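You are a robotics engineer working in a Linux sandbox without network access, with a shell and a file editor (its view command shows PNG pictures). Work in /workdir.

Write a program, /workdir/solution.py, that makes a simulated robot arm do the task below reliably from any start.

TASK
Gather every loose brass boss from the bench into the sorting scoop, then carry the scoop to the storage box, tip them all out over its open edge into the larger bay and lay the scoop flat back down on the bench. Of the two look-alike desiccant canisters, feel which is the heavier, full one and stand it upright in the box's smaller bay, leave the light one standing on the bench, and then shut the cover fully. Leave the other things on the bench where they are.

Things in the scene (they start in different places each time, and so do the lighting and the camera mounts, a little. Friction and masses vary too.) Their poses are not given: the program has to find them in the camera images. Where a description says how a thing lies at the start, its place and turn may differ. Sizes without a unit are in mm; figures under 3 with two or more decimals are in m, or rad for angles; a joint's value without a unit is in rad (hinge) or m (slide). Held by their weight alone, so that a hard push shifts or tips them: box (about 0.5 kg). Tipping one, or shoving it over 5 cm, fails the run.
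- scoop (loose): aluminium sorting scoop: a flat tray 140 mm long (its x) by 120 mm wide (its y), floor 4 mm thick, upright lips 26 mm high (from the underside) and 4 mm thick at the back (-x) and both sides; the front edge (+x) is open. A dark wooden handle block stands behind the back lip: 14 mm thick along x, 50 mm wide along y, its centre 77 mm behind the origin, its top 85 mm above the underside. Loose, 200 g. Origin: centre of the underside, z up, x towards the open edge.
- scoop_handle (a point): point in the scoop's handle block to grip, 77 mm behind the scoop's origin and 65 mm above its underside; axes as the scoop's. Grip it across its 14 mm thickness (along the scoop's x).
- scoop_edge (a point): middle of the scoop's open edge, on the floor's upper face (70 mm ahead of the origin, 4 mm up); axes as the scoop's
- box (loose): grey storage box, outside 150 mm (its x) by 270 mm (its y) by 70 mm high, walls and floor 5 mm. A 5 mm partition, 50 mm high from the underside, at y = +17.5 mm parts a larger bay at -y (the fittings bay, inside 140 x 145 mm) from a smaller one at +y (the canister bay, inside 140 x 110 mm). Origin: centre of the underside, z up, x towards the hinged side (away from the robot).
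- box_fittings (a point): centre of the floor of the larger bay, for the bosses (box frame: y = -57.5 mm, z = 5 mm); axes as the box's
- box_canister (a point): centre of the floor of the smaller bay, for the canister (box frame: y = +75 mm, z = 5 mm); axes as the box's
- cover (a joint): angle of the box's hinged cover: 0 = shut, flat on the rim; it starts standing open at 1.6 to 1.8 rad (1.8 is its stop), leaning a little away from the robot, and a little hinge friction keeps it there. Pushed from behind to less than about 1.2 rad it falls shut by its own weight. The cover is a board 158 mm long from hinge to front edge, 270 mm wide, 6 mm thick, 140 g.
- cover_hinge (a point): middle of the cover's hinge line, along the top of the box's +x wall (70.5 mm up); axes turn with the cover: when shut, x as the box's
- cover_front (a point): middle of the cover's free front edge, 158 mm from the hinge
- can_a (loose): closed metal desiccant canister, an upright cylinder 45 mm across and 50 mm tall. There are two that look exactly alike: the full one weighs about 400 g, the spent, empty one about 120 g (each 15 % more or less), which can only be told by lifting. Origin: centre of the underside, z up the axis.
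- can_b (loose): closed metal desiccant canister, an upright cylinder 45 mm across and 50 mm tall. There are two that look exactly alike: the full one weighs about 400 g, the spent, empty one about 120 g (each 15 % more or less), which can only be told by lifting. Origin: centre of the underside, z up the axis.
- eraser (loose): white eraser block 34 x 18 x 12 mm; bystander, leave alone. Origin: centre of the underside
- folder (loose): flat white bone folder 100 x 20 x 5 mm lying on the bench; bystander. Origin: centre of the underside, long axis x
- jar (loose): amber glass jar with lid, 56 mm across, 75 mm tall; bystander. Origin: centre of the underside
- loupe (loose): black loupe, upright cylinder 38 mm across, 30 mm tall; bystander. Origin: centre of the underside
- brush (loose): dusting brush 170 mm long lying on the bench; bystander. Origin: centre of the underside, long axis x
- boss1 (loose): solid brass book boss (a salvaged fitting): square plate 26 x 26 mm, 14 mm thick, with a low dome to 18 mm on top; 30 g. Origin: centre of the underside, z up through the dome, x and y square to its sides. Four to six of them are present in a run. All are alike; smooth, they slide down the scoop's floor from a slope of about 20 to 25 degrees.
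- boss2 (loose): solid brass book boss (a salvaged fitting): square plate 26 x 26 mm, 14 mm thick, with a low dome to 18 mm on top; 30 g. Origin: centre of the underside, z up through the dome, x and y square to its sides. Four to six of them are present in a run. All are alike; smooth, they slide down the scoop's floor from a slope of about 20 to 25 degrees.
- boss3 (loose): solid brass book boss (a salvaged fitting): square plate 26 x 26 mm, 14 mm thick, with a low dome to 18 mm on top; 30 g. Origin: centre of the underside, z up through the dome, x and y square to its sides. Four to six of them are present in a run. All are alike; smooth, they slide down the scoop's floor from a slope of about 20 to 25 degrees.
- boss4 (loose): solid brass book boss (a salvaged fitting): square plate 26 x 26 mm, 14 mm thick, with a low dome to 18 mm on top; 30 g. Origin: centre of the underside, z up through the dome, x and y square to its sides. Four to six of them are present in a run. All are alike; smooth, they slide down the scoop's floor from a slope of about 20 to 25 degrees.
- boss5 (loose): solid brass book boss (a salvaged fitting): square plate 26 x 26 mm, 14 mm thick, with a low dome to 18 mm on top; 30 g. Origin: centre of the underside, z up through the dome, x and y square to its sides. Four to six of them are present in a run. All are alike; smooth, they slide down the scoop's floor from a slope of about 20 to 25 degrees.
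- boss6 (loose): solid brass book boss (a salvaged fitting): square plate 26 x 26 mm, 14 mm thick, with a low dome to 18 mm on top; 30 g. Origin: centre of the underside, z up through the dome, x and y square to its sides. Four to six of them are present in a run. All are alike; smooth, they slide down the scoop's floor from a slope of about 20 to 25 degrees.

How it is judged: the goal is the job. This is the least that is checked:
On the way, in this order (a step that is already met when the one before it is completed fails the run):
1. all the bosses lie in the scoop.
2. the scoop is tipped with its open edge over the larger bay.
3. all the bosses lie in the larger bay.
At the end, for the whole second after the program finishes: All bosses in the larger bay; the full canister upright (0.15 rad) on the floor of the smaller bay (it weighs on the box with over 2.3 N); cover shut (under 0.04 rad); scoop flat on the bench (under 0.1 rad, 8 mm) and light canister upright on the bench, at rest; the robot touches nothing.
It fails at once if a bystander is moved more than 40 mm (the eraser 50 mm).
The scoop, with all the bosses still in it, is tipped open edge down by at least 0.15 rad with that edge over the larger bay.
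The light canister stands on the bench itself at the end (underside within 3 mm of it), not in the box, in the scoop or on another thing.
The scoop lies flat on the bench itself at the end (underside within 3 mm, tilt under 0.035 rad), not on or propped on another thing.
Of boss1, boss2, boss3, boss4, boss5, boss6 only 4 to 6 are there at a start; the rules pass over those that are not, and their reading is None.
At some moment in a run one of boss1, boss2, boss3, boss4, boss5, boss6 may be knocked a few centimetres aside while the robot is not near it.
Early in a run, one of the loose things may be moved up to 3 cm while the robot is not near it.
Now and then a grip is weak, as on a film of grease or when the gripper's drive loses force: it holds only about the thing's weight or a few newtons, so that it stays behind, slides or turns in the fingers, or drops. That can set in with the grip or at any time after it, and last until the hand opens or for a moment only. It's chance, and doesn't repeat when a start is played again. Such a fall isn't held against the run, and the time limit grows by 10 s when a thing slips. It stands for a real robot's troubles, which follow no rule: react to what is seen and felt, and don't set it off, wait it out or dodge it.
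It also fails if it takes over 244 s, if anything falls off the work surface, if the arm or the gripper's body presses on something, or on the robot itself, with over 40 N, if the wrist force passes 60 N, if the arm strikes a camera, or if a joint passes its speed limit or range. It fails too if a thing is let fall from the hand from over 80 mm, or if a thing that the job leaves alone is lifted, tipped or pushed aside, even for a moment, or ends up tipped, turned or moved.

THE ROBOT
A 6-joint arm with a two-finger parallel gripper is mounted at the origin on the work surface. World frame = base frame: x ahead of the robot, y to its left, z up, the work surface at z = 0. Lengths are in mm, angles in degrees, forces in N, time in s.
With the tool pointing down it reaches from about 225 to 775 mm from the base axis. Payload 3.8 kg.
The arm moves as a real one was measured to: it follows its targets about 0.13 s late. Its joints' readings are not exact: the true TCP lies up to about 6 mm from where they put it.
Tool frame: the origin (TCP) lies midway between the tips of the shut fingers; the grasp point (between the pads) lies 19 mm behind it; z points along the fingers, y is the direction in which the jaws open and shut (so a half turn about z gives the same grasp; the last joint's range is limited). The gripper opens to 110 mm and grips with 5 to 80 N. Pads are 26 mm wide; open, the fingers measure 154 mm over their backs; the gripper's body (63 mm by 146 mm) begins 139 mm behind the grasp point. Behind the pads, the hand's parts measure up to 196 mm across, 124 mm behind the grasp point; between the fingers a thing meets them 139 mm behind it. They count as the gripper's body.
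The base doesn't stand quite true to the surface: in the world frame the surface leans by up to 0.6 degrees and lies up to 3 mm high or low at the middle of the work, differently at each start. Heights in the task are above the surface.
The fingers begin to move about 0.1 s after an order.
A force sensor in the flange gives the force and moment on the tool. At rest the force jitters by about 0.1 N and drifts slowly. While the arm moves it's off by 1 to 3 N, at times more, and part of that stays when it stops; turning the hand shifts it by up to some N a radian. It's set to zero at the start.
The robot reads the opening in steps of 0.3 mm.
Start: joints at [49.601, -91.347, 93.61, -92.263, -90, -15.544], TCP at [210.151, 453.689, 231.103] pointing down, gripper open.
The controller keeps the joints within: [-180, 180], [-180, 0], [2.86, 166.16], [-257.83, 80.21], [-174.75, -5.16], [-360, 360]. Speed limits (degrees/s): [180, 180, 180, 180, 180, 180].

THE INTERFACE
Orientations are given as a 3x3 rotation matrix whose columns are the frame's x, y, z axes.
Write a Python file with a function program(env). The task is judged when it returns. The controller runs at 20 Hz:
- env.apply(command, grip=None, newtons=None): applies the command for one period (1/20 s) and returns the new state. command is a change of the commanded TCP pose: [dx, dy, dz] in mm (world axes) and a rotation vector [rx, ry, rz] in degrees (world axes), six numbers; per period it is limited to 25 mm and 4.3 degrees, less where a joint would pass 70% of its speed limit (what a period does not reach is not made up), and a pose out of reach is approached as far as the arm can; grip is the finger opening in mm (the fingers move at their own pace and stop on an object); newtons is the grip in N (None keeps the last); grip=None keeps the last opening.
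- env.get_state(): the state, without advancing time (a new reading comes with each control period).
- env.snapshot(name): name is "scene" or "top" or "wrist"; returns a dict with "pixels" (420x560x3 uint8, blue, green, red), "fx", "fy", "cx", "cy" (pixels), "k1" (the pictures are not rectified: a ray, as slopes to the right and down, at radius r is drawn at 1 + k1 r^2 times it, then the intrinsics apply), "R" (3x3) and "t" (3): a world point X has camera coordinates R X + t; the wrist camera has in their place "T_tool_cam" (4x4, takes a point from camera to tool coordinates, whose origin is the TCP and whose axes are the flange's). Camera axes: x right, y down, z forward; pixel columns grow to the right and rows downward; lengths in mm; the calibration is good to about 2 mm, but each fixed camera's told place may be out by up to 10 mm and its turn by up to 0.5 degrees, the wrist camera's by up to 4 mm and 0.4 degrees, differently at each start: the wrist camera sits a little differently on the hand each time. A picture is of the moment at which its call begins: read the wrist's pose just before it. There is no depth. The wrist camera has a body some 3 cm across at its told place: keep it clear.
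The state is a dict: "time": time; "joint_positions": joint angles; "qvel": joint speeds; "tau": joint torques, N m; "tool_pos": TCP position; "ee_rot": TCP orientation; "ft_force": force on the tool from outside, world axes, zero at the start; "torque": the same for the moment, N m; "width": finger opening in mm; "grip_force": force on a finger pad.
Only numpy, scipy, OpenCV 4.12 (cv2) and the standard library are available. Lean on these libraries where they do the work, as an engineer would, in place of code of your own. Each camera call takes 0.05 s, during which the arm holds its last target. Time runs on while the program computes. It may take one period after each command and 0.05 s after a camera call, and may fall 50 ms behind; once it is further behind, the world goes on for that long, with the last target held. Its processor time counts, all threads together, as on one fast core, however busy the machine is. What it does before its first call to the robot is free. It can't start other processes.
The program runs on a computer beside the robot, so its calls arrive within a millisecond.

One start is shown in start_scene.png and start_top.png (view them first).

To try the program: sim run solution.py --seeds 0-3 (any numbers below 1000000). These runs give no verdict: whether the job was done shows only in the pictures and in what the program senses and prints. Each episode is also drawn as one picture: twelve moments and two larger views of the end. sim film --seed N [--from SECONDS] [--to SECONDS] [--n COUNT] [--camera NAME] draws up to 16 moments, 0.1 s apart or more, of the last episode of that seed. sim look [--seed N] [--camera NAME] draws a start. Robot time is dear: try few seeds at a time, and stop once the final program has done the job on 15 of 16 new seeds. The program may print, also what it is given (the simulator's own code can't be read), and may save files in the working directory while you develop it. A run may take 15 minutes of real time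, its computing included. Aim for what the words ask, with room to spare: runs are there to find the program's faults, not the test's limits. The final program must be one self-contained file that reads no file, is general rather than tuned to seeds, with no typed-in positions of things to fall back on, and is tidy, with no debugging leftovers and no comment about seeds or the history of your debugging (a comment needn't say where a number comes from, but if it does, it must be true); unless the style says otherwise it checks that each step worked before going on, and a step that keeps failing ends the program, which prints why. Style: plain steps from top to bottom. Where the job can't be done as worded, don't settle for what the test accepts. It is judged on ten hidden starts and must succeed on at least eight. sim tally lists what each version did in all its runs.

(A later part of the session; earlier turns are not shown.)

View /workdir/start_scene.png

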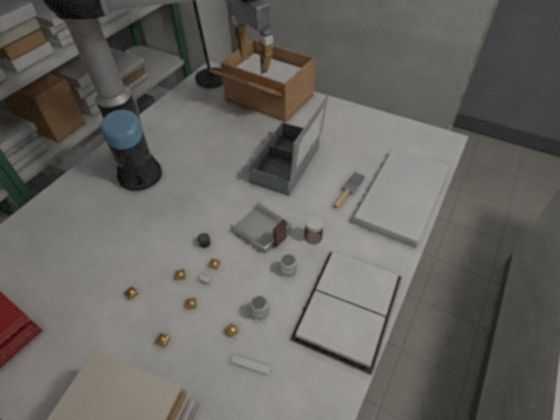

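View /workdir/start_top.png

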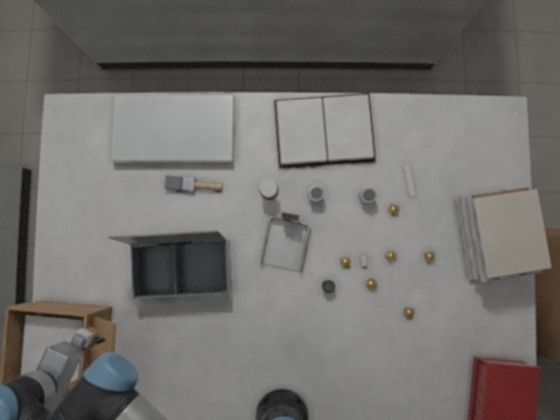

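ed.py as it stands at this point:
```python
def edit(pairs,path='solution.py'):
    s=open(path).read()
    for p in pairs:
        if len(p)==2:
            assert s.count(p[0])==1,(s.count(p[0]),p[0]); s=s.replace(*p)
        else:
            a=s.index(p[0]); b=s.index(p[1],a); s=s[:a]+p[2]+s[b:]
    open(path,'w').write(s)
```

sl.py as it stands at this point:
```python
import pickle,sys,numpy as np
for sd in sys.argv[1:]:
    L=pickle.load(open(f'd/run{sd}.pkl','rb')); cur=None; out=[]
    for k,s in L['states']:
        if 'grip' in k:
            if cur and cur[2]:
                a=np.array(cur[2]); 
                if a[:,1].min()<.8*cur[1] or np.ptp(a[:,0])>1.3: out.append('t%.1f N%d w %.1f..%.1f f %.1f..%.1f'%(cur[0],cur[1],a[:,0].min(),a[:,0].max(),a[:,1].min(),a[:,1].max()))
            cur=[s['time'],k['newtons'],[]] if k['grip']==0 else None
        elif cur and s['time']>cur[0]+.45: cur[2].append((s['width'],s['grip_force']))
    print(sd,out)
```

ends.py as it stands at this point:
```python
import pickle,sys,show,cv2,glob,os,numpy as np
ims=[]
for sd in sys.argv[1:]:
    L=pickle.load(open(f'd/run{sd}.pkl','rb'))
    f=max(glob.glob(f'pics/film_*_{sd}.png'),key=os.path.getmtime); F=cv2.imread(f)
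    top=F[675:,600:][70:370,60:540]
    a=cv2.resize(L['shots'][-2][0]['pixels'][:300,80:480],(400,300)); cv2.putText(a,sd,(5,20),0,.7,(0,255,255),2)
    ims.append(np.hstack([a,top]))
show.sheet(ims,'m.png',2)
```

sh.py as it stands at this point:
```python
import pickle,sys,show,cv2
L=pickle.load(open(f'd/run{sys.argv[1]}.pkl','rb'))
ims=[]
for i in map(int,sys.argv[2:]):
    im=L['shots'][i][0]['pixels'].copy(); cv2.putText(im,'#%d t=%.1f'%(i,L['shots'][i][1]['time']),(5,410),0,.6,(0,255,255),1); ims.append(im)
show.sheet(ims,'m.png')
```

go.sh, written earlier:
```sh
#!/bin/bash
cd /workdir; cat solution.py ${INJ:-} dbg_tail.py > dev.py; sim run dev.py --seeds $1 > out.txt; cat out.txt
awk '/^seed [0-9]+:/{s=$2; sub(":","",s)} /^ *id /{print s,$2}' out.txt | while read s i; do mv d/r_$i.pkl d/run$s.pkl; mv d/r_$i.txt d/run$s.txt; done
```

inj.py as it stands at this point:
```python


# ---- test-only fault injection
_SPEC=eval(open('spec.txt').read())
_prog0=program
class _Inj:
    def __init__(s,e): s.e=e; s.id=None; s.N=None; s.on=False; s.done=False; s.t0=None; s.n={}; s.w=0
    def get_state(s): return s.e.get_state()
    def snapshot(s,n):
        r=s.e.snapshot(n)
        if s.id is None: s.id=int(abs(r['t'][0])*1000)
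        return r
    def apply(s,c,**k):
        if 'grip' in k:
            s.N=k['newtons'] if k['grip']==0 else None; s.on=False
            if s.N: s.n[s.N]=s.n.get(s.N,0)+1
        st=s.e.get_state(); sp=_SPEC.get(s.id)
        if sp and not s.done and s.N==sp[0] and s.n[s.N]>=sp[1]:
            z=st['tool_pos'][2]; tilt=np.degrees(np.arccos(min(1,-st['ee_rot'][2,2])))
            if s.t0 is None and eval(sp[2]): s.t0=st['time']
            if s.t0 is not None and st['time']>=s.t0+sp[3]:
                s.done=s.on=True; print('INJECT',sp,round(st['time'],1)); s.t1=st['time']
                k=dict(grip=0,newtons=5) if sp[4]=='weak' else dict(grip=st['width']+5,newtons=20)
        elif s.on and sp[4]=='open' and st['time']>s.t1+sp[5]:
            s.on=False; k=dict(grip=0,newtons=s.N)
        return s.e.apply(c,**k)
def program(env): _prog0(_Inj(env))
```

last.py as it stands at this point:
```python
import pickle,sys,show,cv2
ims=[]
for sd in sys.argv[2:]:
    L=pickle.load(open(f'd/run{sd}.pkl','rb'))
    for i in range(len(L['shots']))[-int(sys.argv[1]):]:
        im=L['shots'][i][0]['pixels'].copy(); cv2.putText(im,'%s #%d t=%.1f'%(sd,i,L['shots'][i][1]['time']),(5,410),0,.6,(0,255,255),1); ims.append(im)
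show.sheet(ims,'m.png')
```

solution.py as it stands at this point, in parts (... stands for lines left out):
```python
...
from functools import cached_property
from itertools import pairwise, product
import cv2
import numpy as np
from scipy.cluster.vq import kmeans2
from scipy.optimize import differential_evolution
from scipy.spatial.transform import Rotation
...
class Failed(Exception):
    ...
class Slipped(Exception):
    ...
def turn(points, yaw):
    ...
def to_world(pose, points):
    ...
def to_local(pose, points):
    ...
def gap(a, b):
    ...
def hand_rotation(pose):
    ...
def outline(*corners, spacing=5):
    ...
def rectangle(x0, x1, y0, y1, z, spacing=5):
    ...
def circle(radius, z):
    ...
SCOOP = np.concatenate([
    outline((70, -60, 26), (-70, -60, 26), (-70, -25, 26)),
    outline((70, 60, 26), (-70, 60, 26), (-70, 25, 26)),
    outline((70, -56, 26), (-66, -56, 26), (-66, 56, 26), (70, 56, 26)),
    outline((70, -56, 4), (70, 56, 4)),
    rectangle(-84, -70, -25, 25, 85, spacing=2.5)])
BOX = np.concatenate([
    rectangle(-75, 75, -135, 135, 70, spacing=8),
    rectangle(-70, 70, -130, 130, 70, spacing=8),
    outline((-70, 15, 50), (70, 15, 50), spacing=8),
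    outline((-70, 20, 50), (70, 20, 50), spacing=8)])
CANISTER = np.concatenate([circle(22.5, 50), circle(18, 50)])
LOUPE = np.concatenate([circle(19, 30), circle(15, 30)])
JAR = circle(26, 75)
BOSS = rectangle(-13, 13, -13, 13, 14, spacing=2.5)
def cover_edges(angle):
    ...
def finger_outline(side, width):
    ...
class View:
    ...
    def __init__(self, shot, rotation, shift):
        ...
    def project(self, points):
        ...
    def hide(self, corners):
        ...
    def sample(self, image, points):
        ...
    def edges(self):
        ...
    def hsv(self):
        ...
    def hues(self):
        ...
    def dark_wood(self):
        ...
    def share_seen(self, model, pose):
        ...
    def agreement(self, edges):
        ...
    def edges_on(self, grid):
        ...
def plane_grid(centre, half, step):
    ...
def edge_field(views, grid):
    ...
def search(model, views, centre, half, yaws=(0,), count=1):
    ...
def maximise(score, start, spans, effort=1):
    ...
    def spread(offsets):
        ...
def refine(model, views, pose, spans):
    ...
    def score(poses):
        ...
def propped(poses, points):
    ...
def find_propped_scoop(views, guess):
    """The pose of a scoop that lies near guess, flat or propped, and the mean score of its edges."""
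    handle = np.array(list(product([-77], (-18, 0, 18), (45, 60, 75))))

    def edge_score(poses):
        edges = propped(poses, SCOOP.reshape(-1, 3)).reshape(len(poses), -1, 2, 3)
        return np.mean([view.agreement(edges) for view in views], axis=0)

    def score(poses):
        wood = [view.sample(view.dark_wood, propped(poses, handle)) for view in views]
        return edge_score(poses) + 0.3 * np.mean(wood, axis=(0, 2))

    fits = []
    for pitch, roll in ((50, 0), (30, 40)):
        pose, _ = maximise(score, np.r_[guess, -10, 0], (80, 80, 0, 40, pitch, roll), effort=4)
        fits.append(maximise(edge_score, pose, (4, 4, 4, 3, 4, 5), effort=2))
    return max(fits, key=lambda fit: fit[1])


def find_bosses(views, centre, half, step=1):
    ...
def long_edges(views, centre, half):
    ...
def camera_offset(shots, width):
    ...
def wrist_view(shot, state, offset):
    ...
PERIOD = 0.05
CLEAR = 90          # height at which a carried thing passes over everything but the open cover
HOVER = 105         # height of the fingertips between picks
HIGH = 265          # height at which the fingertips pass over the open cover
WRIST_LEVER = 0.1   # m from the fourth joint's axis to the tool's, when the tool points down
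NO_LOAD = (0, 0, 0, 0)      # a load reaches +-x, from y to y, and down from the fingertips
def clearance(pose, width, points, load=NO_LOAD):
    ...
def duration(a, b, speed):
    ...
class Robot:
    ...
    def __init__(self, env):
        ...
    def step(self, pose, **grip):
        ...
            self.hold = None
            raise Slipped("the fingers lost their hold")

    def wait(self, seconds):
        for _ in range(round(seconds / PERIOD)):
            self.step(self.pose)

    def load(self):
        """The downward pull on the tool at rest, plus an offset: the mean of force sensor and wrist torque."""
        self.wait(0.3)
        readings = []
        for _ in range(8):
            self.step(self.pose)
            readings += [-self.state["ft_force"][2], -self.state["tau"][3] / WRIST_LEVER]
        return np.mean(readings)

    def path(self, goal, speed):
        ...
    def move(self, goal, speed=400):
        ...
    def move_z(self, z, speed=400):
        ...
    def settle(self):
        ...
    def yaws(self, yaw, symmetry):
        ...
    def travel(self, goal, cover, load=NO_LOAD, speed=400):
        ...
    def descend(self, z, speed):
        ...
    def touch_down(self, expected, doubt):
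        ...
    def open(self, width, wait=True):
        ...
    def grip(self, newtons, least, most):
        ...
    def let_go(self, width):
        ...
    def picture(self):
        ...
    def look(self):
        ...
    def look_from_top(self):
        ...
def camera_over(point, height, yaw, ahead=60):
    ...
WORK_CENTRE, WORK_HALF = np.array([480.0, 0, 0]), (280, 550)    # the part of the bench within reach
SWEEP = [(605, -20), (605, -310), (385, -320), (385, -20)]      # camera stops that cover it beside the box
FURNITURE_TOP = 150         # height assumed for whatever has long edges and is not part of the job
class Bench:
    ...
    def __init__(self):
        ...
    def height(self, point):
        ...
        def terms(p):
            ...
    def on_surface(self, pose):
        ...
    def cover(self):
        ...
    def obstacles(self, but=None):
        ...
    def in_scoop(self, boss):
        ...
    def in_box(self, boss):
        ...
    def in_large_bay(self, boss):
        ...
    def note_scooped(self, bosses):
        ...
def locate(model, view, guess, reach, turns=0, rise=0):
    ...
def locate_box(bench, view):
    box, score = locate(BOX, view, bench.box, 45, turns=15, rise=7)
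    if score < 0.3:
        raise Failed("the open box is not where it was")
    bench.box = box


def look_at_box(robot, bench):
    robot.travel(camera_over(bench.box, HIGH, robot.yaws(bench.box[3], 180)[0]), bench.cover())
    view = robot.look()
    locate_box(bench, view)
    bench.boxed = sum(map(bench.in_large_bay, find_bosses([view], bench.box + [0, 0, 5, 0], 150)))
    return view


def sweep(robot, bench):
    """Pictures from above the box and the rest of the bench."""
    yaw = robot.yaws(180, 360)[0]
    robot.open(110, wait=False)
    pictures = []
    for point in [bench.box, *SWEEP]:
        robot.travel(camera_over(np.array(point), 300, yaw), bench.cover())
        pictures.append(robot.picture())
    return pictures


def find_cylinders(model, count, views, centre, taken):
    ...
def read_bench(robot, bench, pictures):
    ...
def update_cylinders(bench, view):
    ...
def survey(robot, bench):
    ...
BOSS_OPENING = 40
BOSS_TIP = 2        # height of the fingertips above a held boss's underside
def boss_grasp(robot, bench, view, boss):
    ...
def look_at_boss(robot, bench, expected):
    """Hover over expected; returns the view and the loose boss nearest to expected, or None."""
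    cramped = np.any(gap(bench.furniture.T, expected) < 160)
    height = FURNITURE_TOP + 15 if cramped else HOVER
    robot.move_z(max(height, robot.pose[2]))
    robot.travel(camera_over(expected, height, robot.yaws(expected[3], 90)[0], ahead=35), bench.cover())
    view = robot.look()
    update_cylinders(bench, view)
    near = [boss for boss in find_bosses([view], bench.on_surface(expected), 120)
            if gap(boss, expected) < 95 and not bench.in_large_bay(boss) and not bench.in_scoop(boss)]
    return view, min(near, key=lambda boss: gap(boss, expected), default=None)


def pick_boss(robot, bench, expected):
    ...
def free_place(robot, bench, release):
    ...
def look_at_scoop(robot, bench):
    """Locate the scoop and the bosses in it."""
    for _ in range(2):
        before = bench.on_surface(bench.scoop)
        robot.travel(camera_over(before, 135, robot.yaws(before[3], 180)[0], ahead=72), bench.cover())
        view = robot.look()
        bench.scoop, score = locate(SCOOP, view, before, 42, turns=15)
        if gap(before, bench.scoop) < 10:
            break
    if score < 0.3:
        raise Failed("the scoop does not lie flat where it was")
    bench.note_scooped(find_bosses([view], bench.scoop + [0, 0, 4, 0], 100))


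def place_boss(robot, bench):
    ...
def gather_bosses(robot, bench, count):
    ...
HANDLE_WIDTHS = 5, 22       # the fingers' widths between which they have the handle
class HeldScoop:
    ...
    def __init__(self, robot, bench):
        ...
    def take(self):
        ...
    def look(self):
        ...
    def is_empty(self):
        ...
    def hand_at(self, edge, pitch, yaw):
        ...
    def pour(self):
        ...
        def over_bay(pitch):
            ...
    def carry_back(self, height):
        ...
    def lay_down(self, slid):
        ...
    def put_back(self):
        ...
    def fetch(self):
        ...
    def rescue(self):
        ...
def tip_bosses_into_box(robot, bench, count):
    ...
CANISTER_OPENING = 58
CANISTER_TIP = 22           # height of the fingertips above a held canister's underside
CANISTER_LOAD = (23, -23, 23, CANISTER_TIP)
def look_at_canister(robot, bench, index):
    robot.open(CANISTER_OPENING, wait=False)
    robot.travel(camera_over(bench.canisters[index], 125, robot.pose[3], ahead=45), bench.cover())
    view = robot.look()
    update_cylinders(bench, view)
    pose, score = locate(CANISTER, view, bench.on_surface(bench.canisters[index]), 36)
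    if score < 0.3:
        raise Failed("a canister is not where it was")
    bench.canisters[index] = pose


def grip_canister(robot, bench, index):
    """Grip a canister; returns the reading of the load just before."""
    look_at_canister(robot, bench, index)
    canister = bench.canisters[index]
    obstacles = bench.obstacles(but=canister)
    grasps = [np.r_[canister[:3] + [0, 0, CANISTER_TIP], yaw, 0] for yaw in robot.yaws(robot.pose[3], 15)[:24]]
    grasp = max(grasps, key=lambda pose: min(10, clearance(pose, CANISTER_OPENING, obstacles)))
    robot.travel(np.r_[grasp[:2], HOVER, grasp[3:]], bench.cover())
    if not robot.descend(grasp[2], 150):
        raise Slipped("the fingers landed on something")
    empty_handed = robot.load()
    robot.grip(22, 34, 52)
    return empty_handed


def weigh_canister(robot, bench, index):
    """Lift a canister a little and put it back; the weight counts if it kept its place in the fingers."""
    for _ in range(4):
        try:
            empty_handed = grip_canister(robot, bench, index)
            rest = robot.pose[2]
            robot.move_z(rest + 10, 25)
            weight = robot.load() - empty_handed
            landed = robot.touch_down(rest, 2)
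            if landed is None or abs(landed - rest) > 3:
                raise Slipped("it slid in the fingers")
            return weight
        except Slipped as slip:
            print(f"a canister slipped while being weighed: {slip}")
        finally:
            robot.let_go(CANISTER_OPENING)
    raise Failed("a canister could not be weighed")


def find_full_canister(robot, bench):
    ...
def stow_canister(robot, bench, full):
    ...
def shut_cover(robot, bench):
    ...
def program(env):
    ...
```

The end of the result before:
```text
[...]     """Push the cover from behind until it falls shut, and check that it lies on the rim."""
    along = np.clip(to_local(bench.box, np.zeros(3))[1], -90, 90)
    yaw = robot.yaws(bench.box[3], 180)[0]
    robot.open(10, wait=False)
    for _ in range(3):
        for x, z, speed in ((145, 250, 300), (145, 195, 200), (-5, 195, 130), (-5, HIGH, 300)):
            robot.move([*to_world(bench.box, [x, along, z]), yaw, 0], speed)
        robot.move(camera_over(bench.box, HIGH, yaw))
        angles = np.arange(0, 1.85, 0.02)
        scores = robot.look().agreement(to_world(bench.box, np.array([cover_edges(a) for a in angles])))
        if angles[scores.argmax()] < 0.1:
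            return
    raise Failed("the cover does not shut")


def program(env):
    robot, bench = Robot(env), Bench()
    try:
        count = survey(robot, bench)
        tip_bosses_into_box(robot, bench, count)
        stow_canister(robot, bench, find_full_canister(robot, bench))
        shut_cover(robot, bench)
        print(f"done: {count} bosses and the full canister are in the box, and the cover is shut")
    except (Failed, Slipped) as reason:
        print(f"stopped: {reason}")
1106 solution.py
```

```bash
cd /workdir; python3 - <<'E'
from ed import edit
edit([
("    def load(self):","    def pull(self):"),
("empty_handed = robot.load()","empty_handed = robot.pull()"),
("weight = robot.load() -","weight = robot.pull() -"),
("returns the reading of the load just before","returns the pull on the tool just before"),
('''    robot.open(110, wait=False)
    pictures = []
''','''    pictures = []
'''),
('''        pictures.append(robot.picture())
''','''        robot.open(110)
        pictures.append(robot.picture())
'''),
('def look_at_box(','''def look_from_above(robot, bench, point, height, yaws, ahead=60):
    """A view of point from the first of the yaws that keeps the hand off the cover, or else from above it."""
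    cover, width = bench.cover(), max(robot.opening, robot.state["width"])
    poses = [camera_over(point, z, yaw, ahead) for z in (height, HIGH) for yaw in yaws]
    robot.travel(max(poses, key=lambda pose: min(15, clearance(pose, width, cover))), cover)
    return robot.look()


def look_at_box('''),
('''    robot.travel(camera_over(bench.box, HIGH, robot.yaws(bench.box[3], 180)[0]), bench.cover())
    view = robot.look()
''','''    view = look_from_above(robot, bench, bench.box, HIGH, robot.yaws(bench.box[3], 180)[:1])
'''),
('''    robot.travel(camera_over(expected, height, robot.yaws(expected[3], 90)[0], ahead=35), bench.cover())
    view = robot.look()
''','''    view = look_from_above(robot, bench, expected, height, robot.yaws(expected[3], 90)[:4], ahead=35)
'''),
('''        robot.travel(camera_over(before, 135, robot.yaws(before[3], 180)[0], ahead=72), bench.cover())
        view = robot.look()
''','''        view = look_from_above(robot, bench, before, 135, robot.yaws(before[3], 180)[:2], ahead=72)
'''),
('''    robot.travel(camera_over(bench.canisters[index], 125, robot.pose[3], ahead=45), bench.cover())
    view = robot.look()
''','''    view = look_from_above(robot, bench, bench.canisters[index], 125, robot.yaws(robot.pose[3], 45)[:8], ahead=45)
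'''),
])
E
python3 - <<'E'
import pickle,glob,itertools
from solution import *
B=[];S=[]
for f in glob.glob('d/run*.txt'):
    L=open(f).read().split('\n'); G=lambda n:np.array([l for l in L if 'refine '+n in l][0].split('[')[1].split(']')[0].split(),float)
    B.append(G('BOX'));S.append(G('SCOOP'))
def best(b,s):
    be=Bench(); be.box=b; c=be.cover()
    return max(clearance(np.r_[to_world(s,[-77,0,t]),s[3]+y],28,c) for t in (32,44,54,64) for y in (90,-90))
foot=lambda b,s:(np.abs(to_local(b,to_world(s,SCOOP[:,0]))[:,:2])-(75,135)).max(1).min()
print(len(B),sorted(round(best(b,s)) for b,s in zip(B,S))[:8],sorted(round(foot(b,s)) for b,s in zip(B,S))[:8])
rng=np.random.default_rng(0); o=[]
for b,s in itertools.product(B,S):
    for _ in range(4):
        s=s.copy(); s[3]=rng.uniform(0,360)
        if foot(b,s)>12: o.append(best(b,s))
o=np.array(o); print(len(o),[(t,(o<t).mean().round(4)) for t in (8,0,-5)])
E
sed -n '1,/^# -* moving/p' solution.py | grep -n -E "^(def|class) "
```

```text
19 [36, 40, 48, 59, 63, 72, 82, 84] [25, 33, 36, 44, 61, 68, 71, 73]
1250 [(8, np.float64(0.0216)), (0, np.float64(0.0136)), (-5, np.float64(0.0128))]
18:class Failed(Exception):
22:class Slipped(Exception):
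28:def turn(points, yaw):
35:def to_world(pose, points):
39:def to_local(pose, points):
43:def gap(a, b):
48:def hand_rotation(pose):
52:def outline(*corners, spacing=5):
63:def rectangle(x0, x1, y0, y1, z, spacing=5):
68:def circle(radius, z):
90:def cover_edges(angle):
98:def finger_outline(side, width):
106:class View:
180:def plane_grid(centre, half, step):
186:def edge_field(views, grid):
191:def search(model, views, centre, half, yaws=(0,), count=1):
218:def maximise(score, start, spans, effort=1):
233:def refine(model, views, pose, spans):
241:def propped(poses, points):
249:def find_propped_scoop(views, guess):
268:def find_bosses(views, centre, half, step=1):
296:def long_edges(views, centre, half):
310:def camera_offset(shots, width):
322:def wrist_view(shot, state, offset):
```

```bash
cd /workdir; cat > spec.txt <<'E'
{16578:(60,1,'tilt>3.9 and z>115',3.3,'open',1.2),43269:(60,1,'z>115',.7,'open',.5)}
E
sed -i "s/grip=st\['width'\]+5/grip=st['width']+9/" inj.py; INJ=inj.py ./go.sh 21,31 | grep -v printed; for s in 21 31; do grep -A12 -m1 " take " d/run$s.txt | cut -c1-150; done
```

```text
seed 21: ran (163.91 s, 7.46 s of it while the program computed)
  peaks (forces smoothed over 0.04 s; joint_speed as a share of its limit): {'wrist_N': 14.07, 'joint_speed': 0.56}
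    INJECT (60, 1, 'tilt>3.9 and z>115', 3.3, 'open', 1.2) 68.6
    the scoop slipped: the fingers lost their hold
    the canisters weigh 4.4 N and 1.3 N
    done: 4 bosses and the full canister are in the box, and the cover is shut
    id 16578
seed 31: ran (87.02 s, 7.52 s of it while the program computed)
  peaks (forces smoothed over 0.04 s; joint_speed as a share of its limit): {'wrist_N': 11.06, 'joint_speed': 0.55}
    INJECT (60, 1, 'z>115', 0.7, 'open', 0.5) 65.7
    the scoop slipped: the fingers lost their hold
    stopped: the scoop does not lie flat where it was
    id 43269
seed 21 drawn, picture: /workdir/pics/film_48_21.png
seed 31 drawn, picture: /workdir/pics/film_48_31.png
2 run
60.2-63.9 #16 take  -> None
64.5-64.5 #17 refine SCOOP  -> ([575.6  75.9  -0.2 349.6],0.29)
64.3-64.5 #17 look  -> .
68.1-68.1 #18 refine SCOOP  -> ([575.3  75.6  -1.  349.4],0.30)
67.9-68.1 #18 look  -> .
63.9-70.1 pour !! Slipped('the fingers lost their hold')
73.5-73.5 #20 find_propped_scoop  -> ([389.4 206.8  -1.8 445.6 -39.8   0.5],0.53)
79.5-79.9 #20 grip (60,5,22) -> None
70.6-81.4 #20 fetch  -> True
84.9-89.1 #20 touch_down (57.82,27.00) -> 48.94
84.8-89.9 #20 lay_down  -> None
70.1-89.9 #20 rescue  -> None
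99.9-99.9 #25 refine BOX  -> ([405.4 360.7   2.6  -4.4],0.59)
59.9-63.7 #17 take  -> None
64.3-64.3 #18 refine SCOOP  -> ([ 590.3 -117.6   -1.3  220.2],0.28)
64.0-64.3 #18 look  -> .
63.7-66.4 pour !! Slipped('the fingers lost their hold')
70.0-70.0 #20 find_propped_scoop  -> ([547.9 -65.5  -3.3 186.2   3.6 -13.1],0.20)
66.9-70.0 #20 fetch  -> False
66.4-70.0 #20 rescue  -> None
80.1-80.1 #25 refine BOX  -> ([508.  230.2   2.6  -4.7],0.56)
80.1-80.1 #25 refine SCOOP  -> ([540.7 -78.5   7.8 196. ],1.01)
80.1-80.1 #25 refine LOUPE  -> ([ 363.5 -118.1    1.     0. ],1.86)
80.1-80.1 #25 refine LOUPE  -> ([587.9 -82.    5.    0. ],0.79)
80.1-80.1 #25 refine LOUPE  -> ([ 560.2 -118.2   -6.1    0. ],0.62)
80.1-80.1 #25 refine LOUPE  -> ([ 657.4 -278.1    5.8    0. ],0.62)
```

```bash
cd /workdir; python3 - <<'E'
from ed import edit
edit([
('''    fits = []
    for pitch, roll in''','''def find_bosses''','''    fits = []
    for pitch, roll in ((-10, 0), (-35, 0), (0, -22), (0, 22), (25, 0)):
        pose, _ = maximise(score, np.r_[guess, pitch, roll], (80, 80, 0, 40, 25, 10), effort=2)
        pose, _ = maximise(score, pose, (20, 20, 0, 15, 12, 15), effort=2)
        fits.append(maximise(edge_score, pose, (4, 4, 4, 3, 4, 5)))
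    return max(fits, key=lambda fit: fit[1])


'''),
])
E
python3 - <<'E'
import pickle,time
from solution import *
np.set_printoptions(precision=1,suppress=True)
rng=np.random.default_rng(1)
for sd,g in ((31,[550,-70,0,190]),(21,[392,195,0,446])):
    P=pickle.load(open(f'd/run{sd}.pkl','rb'))['shots']; off,_=camera_offset([s for s,_ in P[1:6]],P[1][1]['width'])
    V=[wrist_view(*P[i],off) for i in (19,20)]
    for k in range(8):
        t=time.process_time(); p,s=find_propped_scoop(V,g+rng.uniform(-1,1,4)*[45,45,2,25]); print(sd,p,round(s,2),round(time.process_time()-t,1))
E
```

```text
31 [539.3 -75.5   0.8 195.9   0.  -25.1] 0.47 4.1
31 [539.2 -75.5   0.8 196.1  -0.1 -25.1] 0.47 3.7
31 [539.2 -75.5   0.8 196.   -0.1 -25. ] 0.47 3.8
31 [539.4 -75.6   0.5 195.8  -0.1 -24.9] 0.47 4.1
31 [539.2 -75.7   0.5 196.1  -0.1 -24.9] 0.47 4.1
31 [539.1 -75.5   0.9 196.   -0.2 -25. ] 0.47 4.1
31 [539.2 -75.6   0.8 196.   -0.1 -25. ] 0.47 3.7
31 [539.2 -75.6   0.7 196.   -0.2 -24.9] 0.47 3.9
21 [389.4 206.8  -1.9 445.7 -39.9   0.4] 0.53 3.8
21 [389.4 206.9  -1.8 445.5 -39.8   0.7] 0.53 3.5
21 [389.3 206.9  -2.  445.5 -39.8   0.6] 0.53 3.3
21 [389.3 206.9  -1.7 445.4 -39.9   0.6] 0.53 3.5
21 [389.3 206.9  -1.8 445.5 -39.9   0.6] 0.53 3.6
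21 [389.3 206.9  -1.6 445.6 -39.9   0.5] 0.53 3.7
21 [389.4 207.   -1.6 445.5 -39.9   0.5] 0.53 4.3
21 [389.3 207.   -1.9 445.5 -40.    0.7] 0.53 4.0
```

```bash
cd /workdir; INJ=inj.py ./go.sh 31 | grep -v printed; ./go.sh 200-207 | grep -v -E "printed|drawn| id "; python3 sl.py $(seq 200 207) | sed "s/'t[0-9.]* N60 w [0-9.]* f 25.0..60.0'//"; grep -c read_bench d/run20?.txt | tr '\n' ' '; python3 ends.py $(seq 200 207) 31
```

View /workdir/m.png

```text
seed 31: ran (154.41 s, 8.86 s of it while the program computed)
  peaks (forces smoothed over 0.04 s; joint_speed as a share of its limit): {'wrist_N': 11.57, 'joint_speed': 0.63}
    INJECT (60, 1, 'z>115', 0.7, 'open', 0.5) 63.9
    the scoop slipped: the fingers lost their hold
    the canisters weigh 4.0 N and 1.6 N
    done: 4 bosses and the full canister are in the box, and the cover is shut
    id 43269
seed 31 drawn, picture: /workdir/pics/film_49_31.png
1 run
seed 200: ran (127.82 s, 3.27 s of it while the program computed)
  peaks (forces smoothed over 0.04 s; joint_speed as a share of its limit): {'wrist_N': 14.09, 'joint_speed': 0.57}
    the canisters weigh 1.8 N and 3.8 N
    done: 5 bosses and the full canister are in the box, and the cover is shut
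seed 201: ran (95.04 s, 5.69 s of it while the program computed)
  peaks (forces smoothed over 0.04 s; joint_speed as a share of its limit): {'wrist_N': 15.04, 'joint_speed': 0.6}
    stopped: no free place is left in the scoop
seed 202: ran (136.95 s, 3.3 s of it while the program computed)
  peaks (forces smoothed over 0.04 s; joint_speed as a share of its limit): {'wrist_N': 14.95, 'joint_speed': 0.61}
    the canisters weigh 4.6 N and 1.8 N
    done: 6 bosses and the full canister are in the box, and the cover is shut
seed 203: ran (126.41 s, 3.01 s of it while the program computed)
  peaks (forces smoothed over 0.04 s; joint_speed as a share of its limit): {'wrist_N': 12.54, 'joint_speed': 0.43}
    the canisters weigh 4.1 N and 1.4 N
    done: 5 bosses and the full canister are in the box, and the cover is shut
seed 204: ran (107.17 s, 2.92 s of it while the program computed)
  peaks (forces smoothed over 0.04 s; joint_speed as a share of its limit): {'wrist_N': 15.66, 'joint_speed': 0.67}
    the canisters weigh 1.4 N and 4.2 N
    done: 4 bosses and the full canister are in the box, and the cover is shut
seed 205: ran (173.08 s, 10.08 s of it while the program computed)
  peaks (forces smoothed over 0.04 s; joint_speed as a share of its limit): {'wrist_N': 28.37, 'joint_speed': 0.64}
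    a boss was lost: the fingers did not come down on the bench beside it
    a boss was lost: the fingers did not come down on the bench beside it
    a boss was lost: the fingers did not come down on the bench beside it
    the canisters weigh 3.9 N and 1.1 N
    done: 4 bosses and the full canister are in the box, and the cover is shut
seed 206: ran (129.68 s, 2.98 s of it while the program computed)
  peaks (forces smoothed over 0.04 s; joint_speed as a share of its limit): {'wrist_N': 12.9, 'joint_speed': 0.61}
    the canisters weigh 1.6 N and 3.4 N
    done: 6 bosses and the full canister are in the box, and the cover is shut
seed 207: ran (157.02 s, 7.77 s of it while the program computed)
  peaks (forces smoothed over 0.04 s; joint_speed as a share of its limit): {'wrist_N': 12.57, 'joint_speed': 0.61}
    5 of 6 bosses can be told apart in the larger bay, and none is seen elsewhere
    the canisters weigh 4.0 N and 1.2 N
    done: 6 bosses and the full canister are in the box, and the cover is shut
8 run
200 ['t68.7 N60 w 12.2..12.2 f 37.9..37.9', 't69.5 N60 w 12.5..12.5 f 32.8..32.8', ]
201 []
202 []
203 ['t14.8 N20 w 25.3..25.3 f 4.2..4.2', 't74.8 N60 w 13.1..13.1 f 15.7..15.7', 't75.6 N60 w 11.5..12.8 f 25.0..61.6']
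204 []
205 []
206 []
207 ['t15.1 N20 w 24.6..24.6 f 8.5..8.5', ]
d/run200.txt:1 d/run201.txt:2 d/run202.txt:1 d/run203.txt:1 d/run204.txt:1 d/run205.txt:4 d/run206.txt:1 d/run207.txt:3
```

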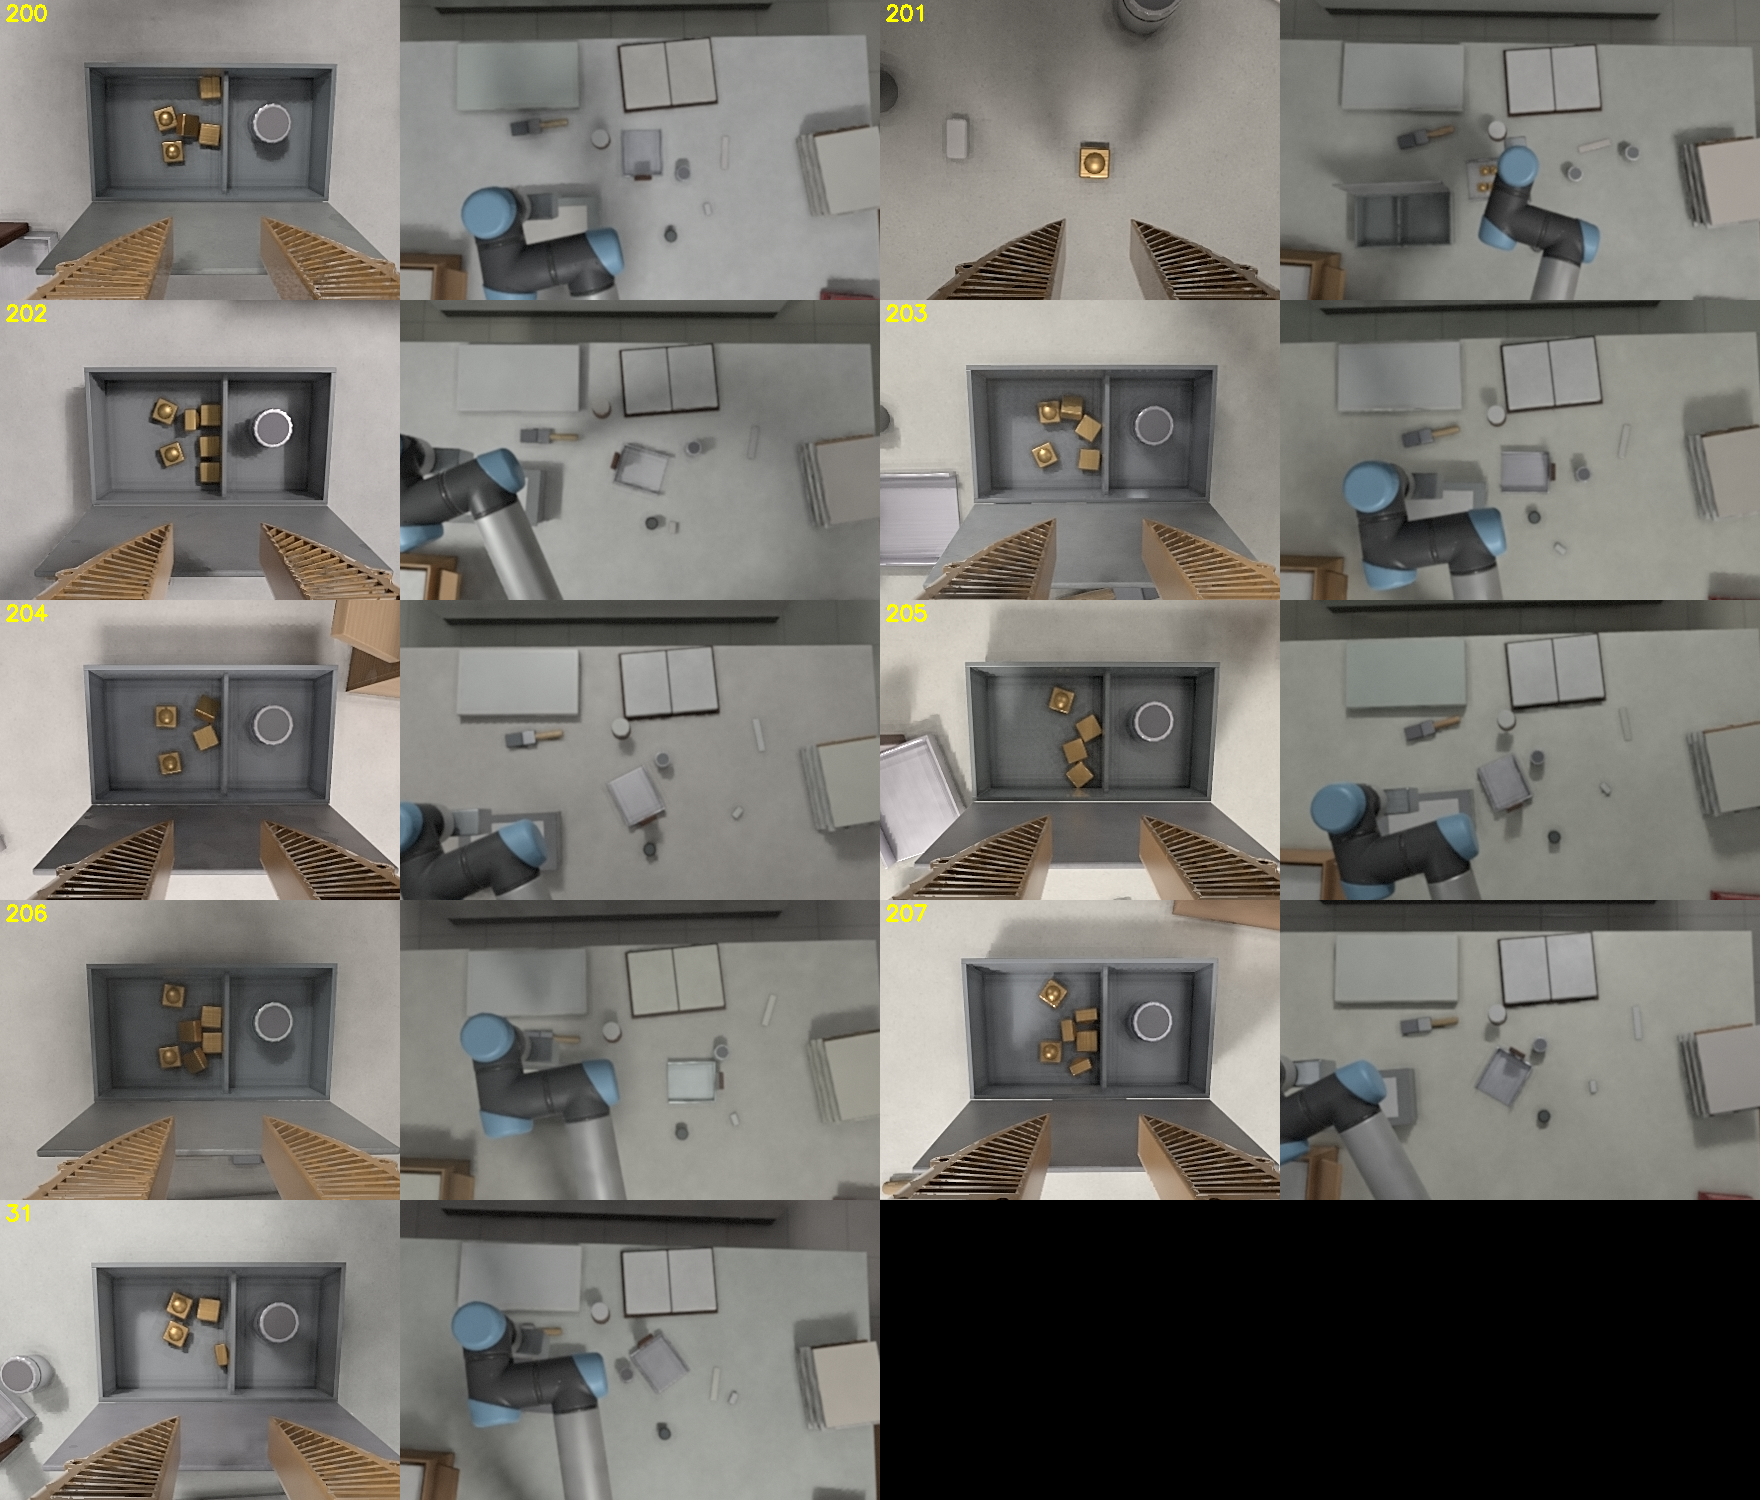

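```bash
cd /workdir; grep -E "free_place|refine SCOOP|grip|read_bench|pick_boss|JAR" d/run201.txt | cut -c1-120; tail -8 d/run201.txt | cut -c1-300; grep -E "touch_down|boss_grasp|refine BOSS" d/run205.txt | head -24; python3 sh.py 201 $(grep "refine SCOOP" d/run201.txt | sed 's/.*#\([0-9]*\).*/\1/' | tail -6); cp m.png m2.png;  python3 sh.py 205 $(grep "refine BOSS" d/run205.txt | sed 's/.*#\([0-9]*\).*/\1/' | head -6)
```

View /workdir/m2.png

View /workdir/m.png

```text
8.4-8.4 #5 refine SCOOP  -> ([521.5  54.7  -7.3  94.6],1.46)
8.4-8.4 #5 refine JAR  -> ([662.6  32.3  -0.2   0. ],0.71)
8.4-8.4 #5 refine JAR  -> ([636.9 272.3  -5.4   0. ],0.31)
8.4-8.4 #5 read_bench  -> None
12.5-12.5 #6 refine JAR  -> ([664.6  27.4  -0.2   0. ],0.33)
16.2-16.7 #6 grip (20,10,42) -> None
8.4-17.5 #6 pick_boss  -> True
19.3-19.3 #7 refine SCOOP  -> ([524.4  54.2   0.3  94.8],0.39)
19.3-19.3 #7 free_place  -> [511.7  14.    6.3 -85.2]
22.3-23.8 #8 pick_boss  -> False
27.7-28.1 #9 grip (20,10,42) -> None
23.8-28.8 #9 pick_boss  -> True
30.7-30.7 #10 refine SCOOP  -> ([524.1  57.6   1.1  94.8],0.40)
30.7-30.7 #10 free_place  -> [549.2  44.7   7.1 -85.2]
38.2-38.7 #11 grip (20,10,42) -> None
34.0-39.4 #11 pick_boss  -> True
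40.9-40.9 #12 refine SCOOP  -> ([524.7  56.9  -0.8  94.8],0.41)
40.9-40.9 #12 free_place  -> [501.   51.9   5.2 -85.2]
48.3-48.7 #13 grip (20,10,42) -> None
44.0-49.4 #13 pick_boss  -> True
51.1-51.1 #14 refine SCOOP  -> ([525.1  56.1  -1.4  94.8],0.44)
51.1-51.1 #14 free_place  -> [547.6  75.1   4.6 -85.2]
60.0-60.5 #15 grip (20,10,42) -> None
54.3-61.2 #15 pick_boss  -> True
63.5-63.5 #16 refine SCOOP  -> ([525.2  56.1  -1.8  94.6],0.46)
63.5-63.5 #16 free_place  -> [ 498.9   83.1    4.2 -265.4]
75.2-75.2 #18 refine SCOOP  -> ([522.9  56.8  -2.   94.5],0.58)
84.7-84.7 #23 refine SCOOP  -> ([522.3  54.4  -7.   94.9],1.41)
84.7-84.7 #23 refine JAR  -> ([662.6  32.4  -0.3   0. ],0.71)
84.7-84.7 #23 refine JAR  -> ([633.5 273.   -7.8   0. ],0.31)
84.7-84.7 #23 read_bench  -> None
90.9-91.4 #24 grip (20,10,42) -> None
84.7-92.1 #24 pick_boss  -> True
93.4-93.4 #25 refine SCOOP  -> ([525.1  56.   -2.   94.7],0.46)
93.4-93.4 free_place !! Failed('no free place is left in the scoop')
90.9-91.4 #24 grip (20,10,42) -> None
84.7-92.1 #24 pick_boss  -> True
93.4-93.4 #25 refine SCOOP  -> ([525.1  56.   -2.   94.7],0.46)
93.4-93.4 #25 find_bosses  -> ([512.6  15.8   2.   50.2],[550.9  43.9   2.    4.8],[502.6  51.2   2.    4.8],[548.6  75.    2.   90. ],[500.1  83.5   2.    4.8])
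93.4-93.4 free_place !! Failed('no free place is left in the scoop')
92.1-93.4 place_boss !! Failed('no free place is left in the scoop')
8.4-93.4 gather_bosses !! Failed('no free place is left in the scoop')
8.4-93.4 tip_bosses_into_box !! Failed('no free place is left in the scoop')
12.3-12.3 #6 refine BOSS  -> ([ 488.5 -147.2    0.    43.5],0.49)
12.3-12.3 #6 boss_grasp  -> (-136.52,40.00)
12.8-15.0 #6 touch_down (0.00,11.17) -> -0.92
17.9-19.5 #7 touch_down (5.20,5.52) -> 5.06
22.4-22.4 #8 refine BOSS  -> ([ 369.5 -358.3   -0.9   58. ],0.48)
22.4-22.4 #8 boss_grasp  -> (-212.04,40.00)
22.9-24.6 #8 touch_down (-0.93,6.05) -> -1.52
28.1-29.5 #9 touch_down (5.10,3.17) -> 4.97
33.8-33.8 #11 refine BOSS  -> ([ 511.  -451.9   -1.3   42.1],0.37)
33.8-33.8 #11 boss_grasp  -> (-77.91,48.66)
35.1-36.3 #11 touch_down (-1.33,4.53) -> 8.76
52.3-52.3 #17 refine BOSS  -> ([ 510.6 -452.    -1.3   43.4],0.45)
52.3-52.3 #17 boss_grasp  -> (-76.59,48.66)
53.5-54.8 #17 touch_down (-1.33,4.53) -> 8.82
70.7-70.7 #23 refine BOSS  -> ([ 509.7 -451.2   -1.3   43.8],0.48)
70.7-70.7 #23 boss_grasp  -> (-256.17,48.66)
71.7-72.9 #23 touch_down (-1.33,4.52) -> 8.81
89.2-89.2 #29 refine BOSS  -> ([ 510.9 -451.7   -1.3   43.8],0.48)
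89.2-89.2 #29 boss_grasp  -> (-76.16,48.66)
90.5-92.5 #29 touch_down (-1.33,4.53) -> -1.05
96.6-98.0 #30 touch_down (5.13,3.06) -> 5.26
102.6-102.6 #32 refine BOSS  -> ([ 524.2 -491.7   -1.1   71.5],0.47)
102.6-102.6 #32 boss_grasp  -> (-78.45,48.66)
103.3-105.2 #32 touch_down (-1.12,3.49) -> -0.88
```

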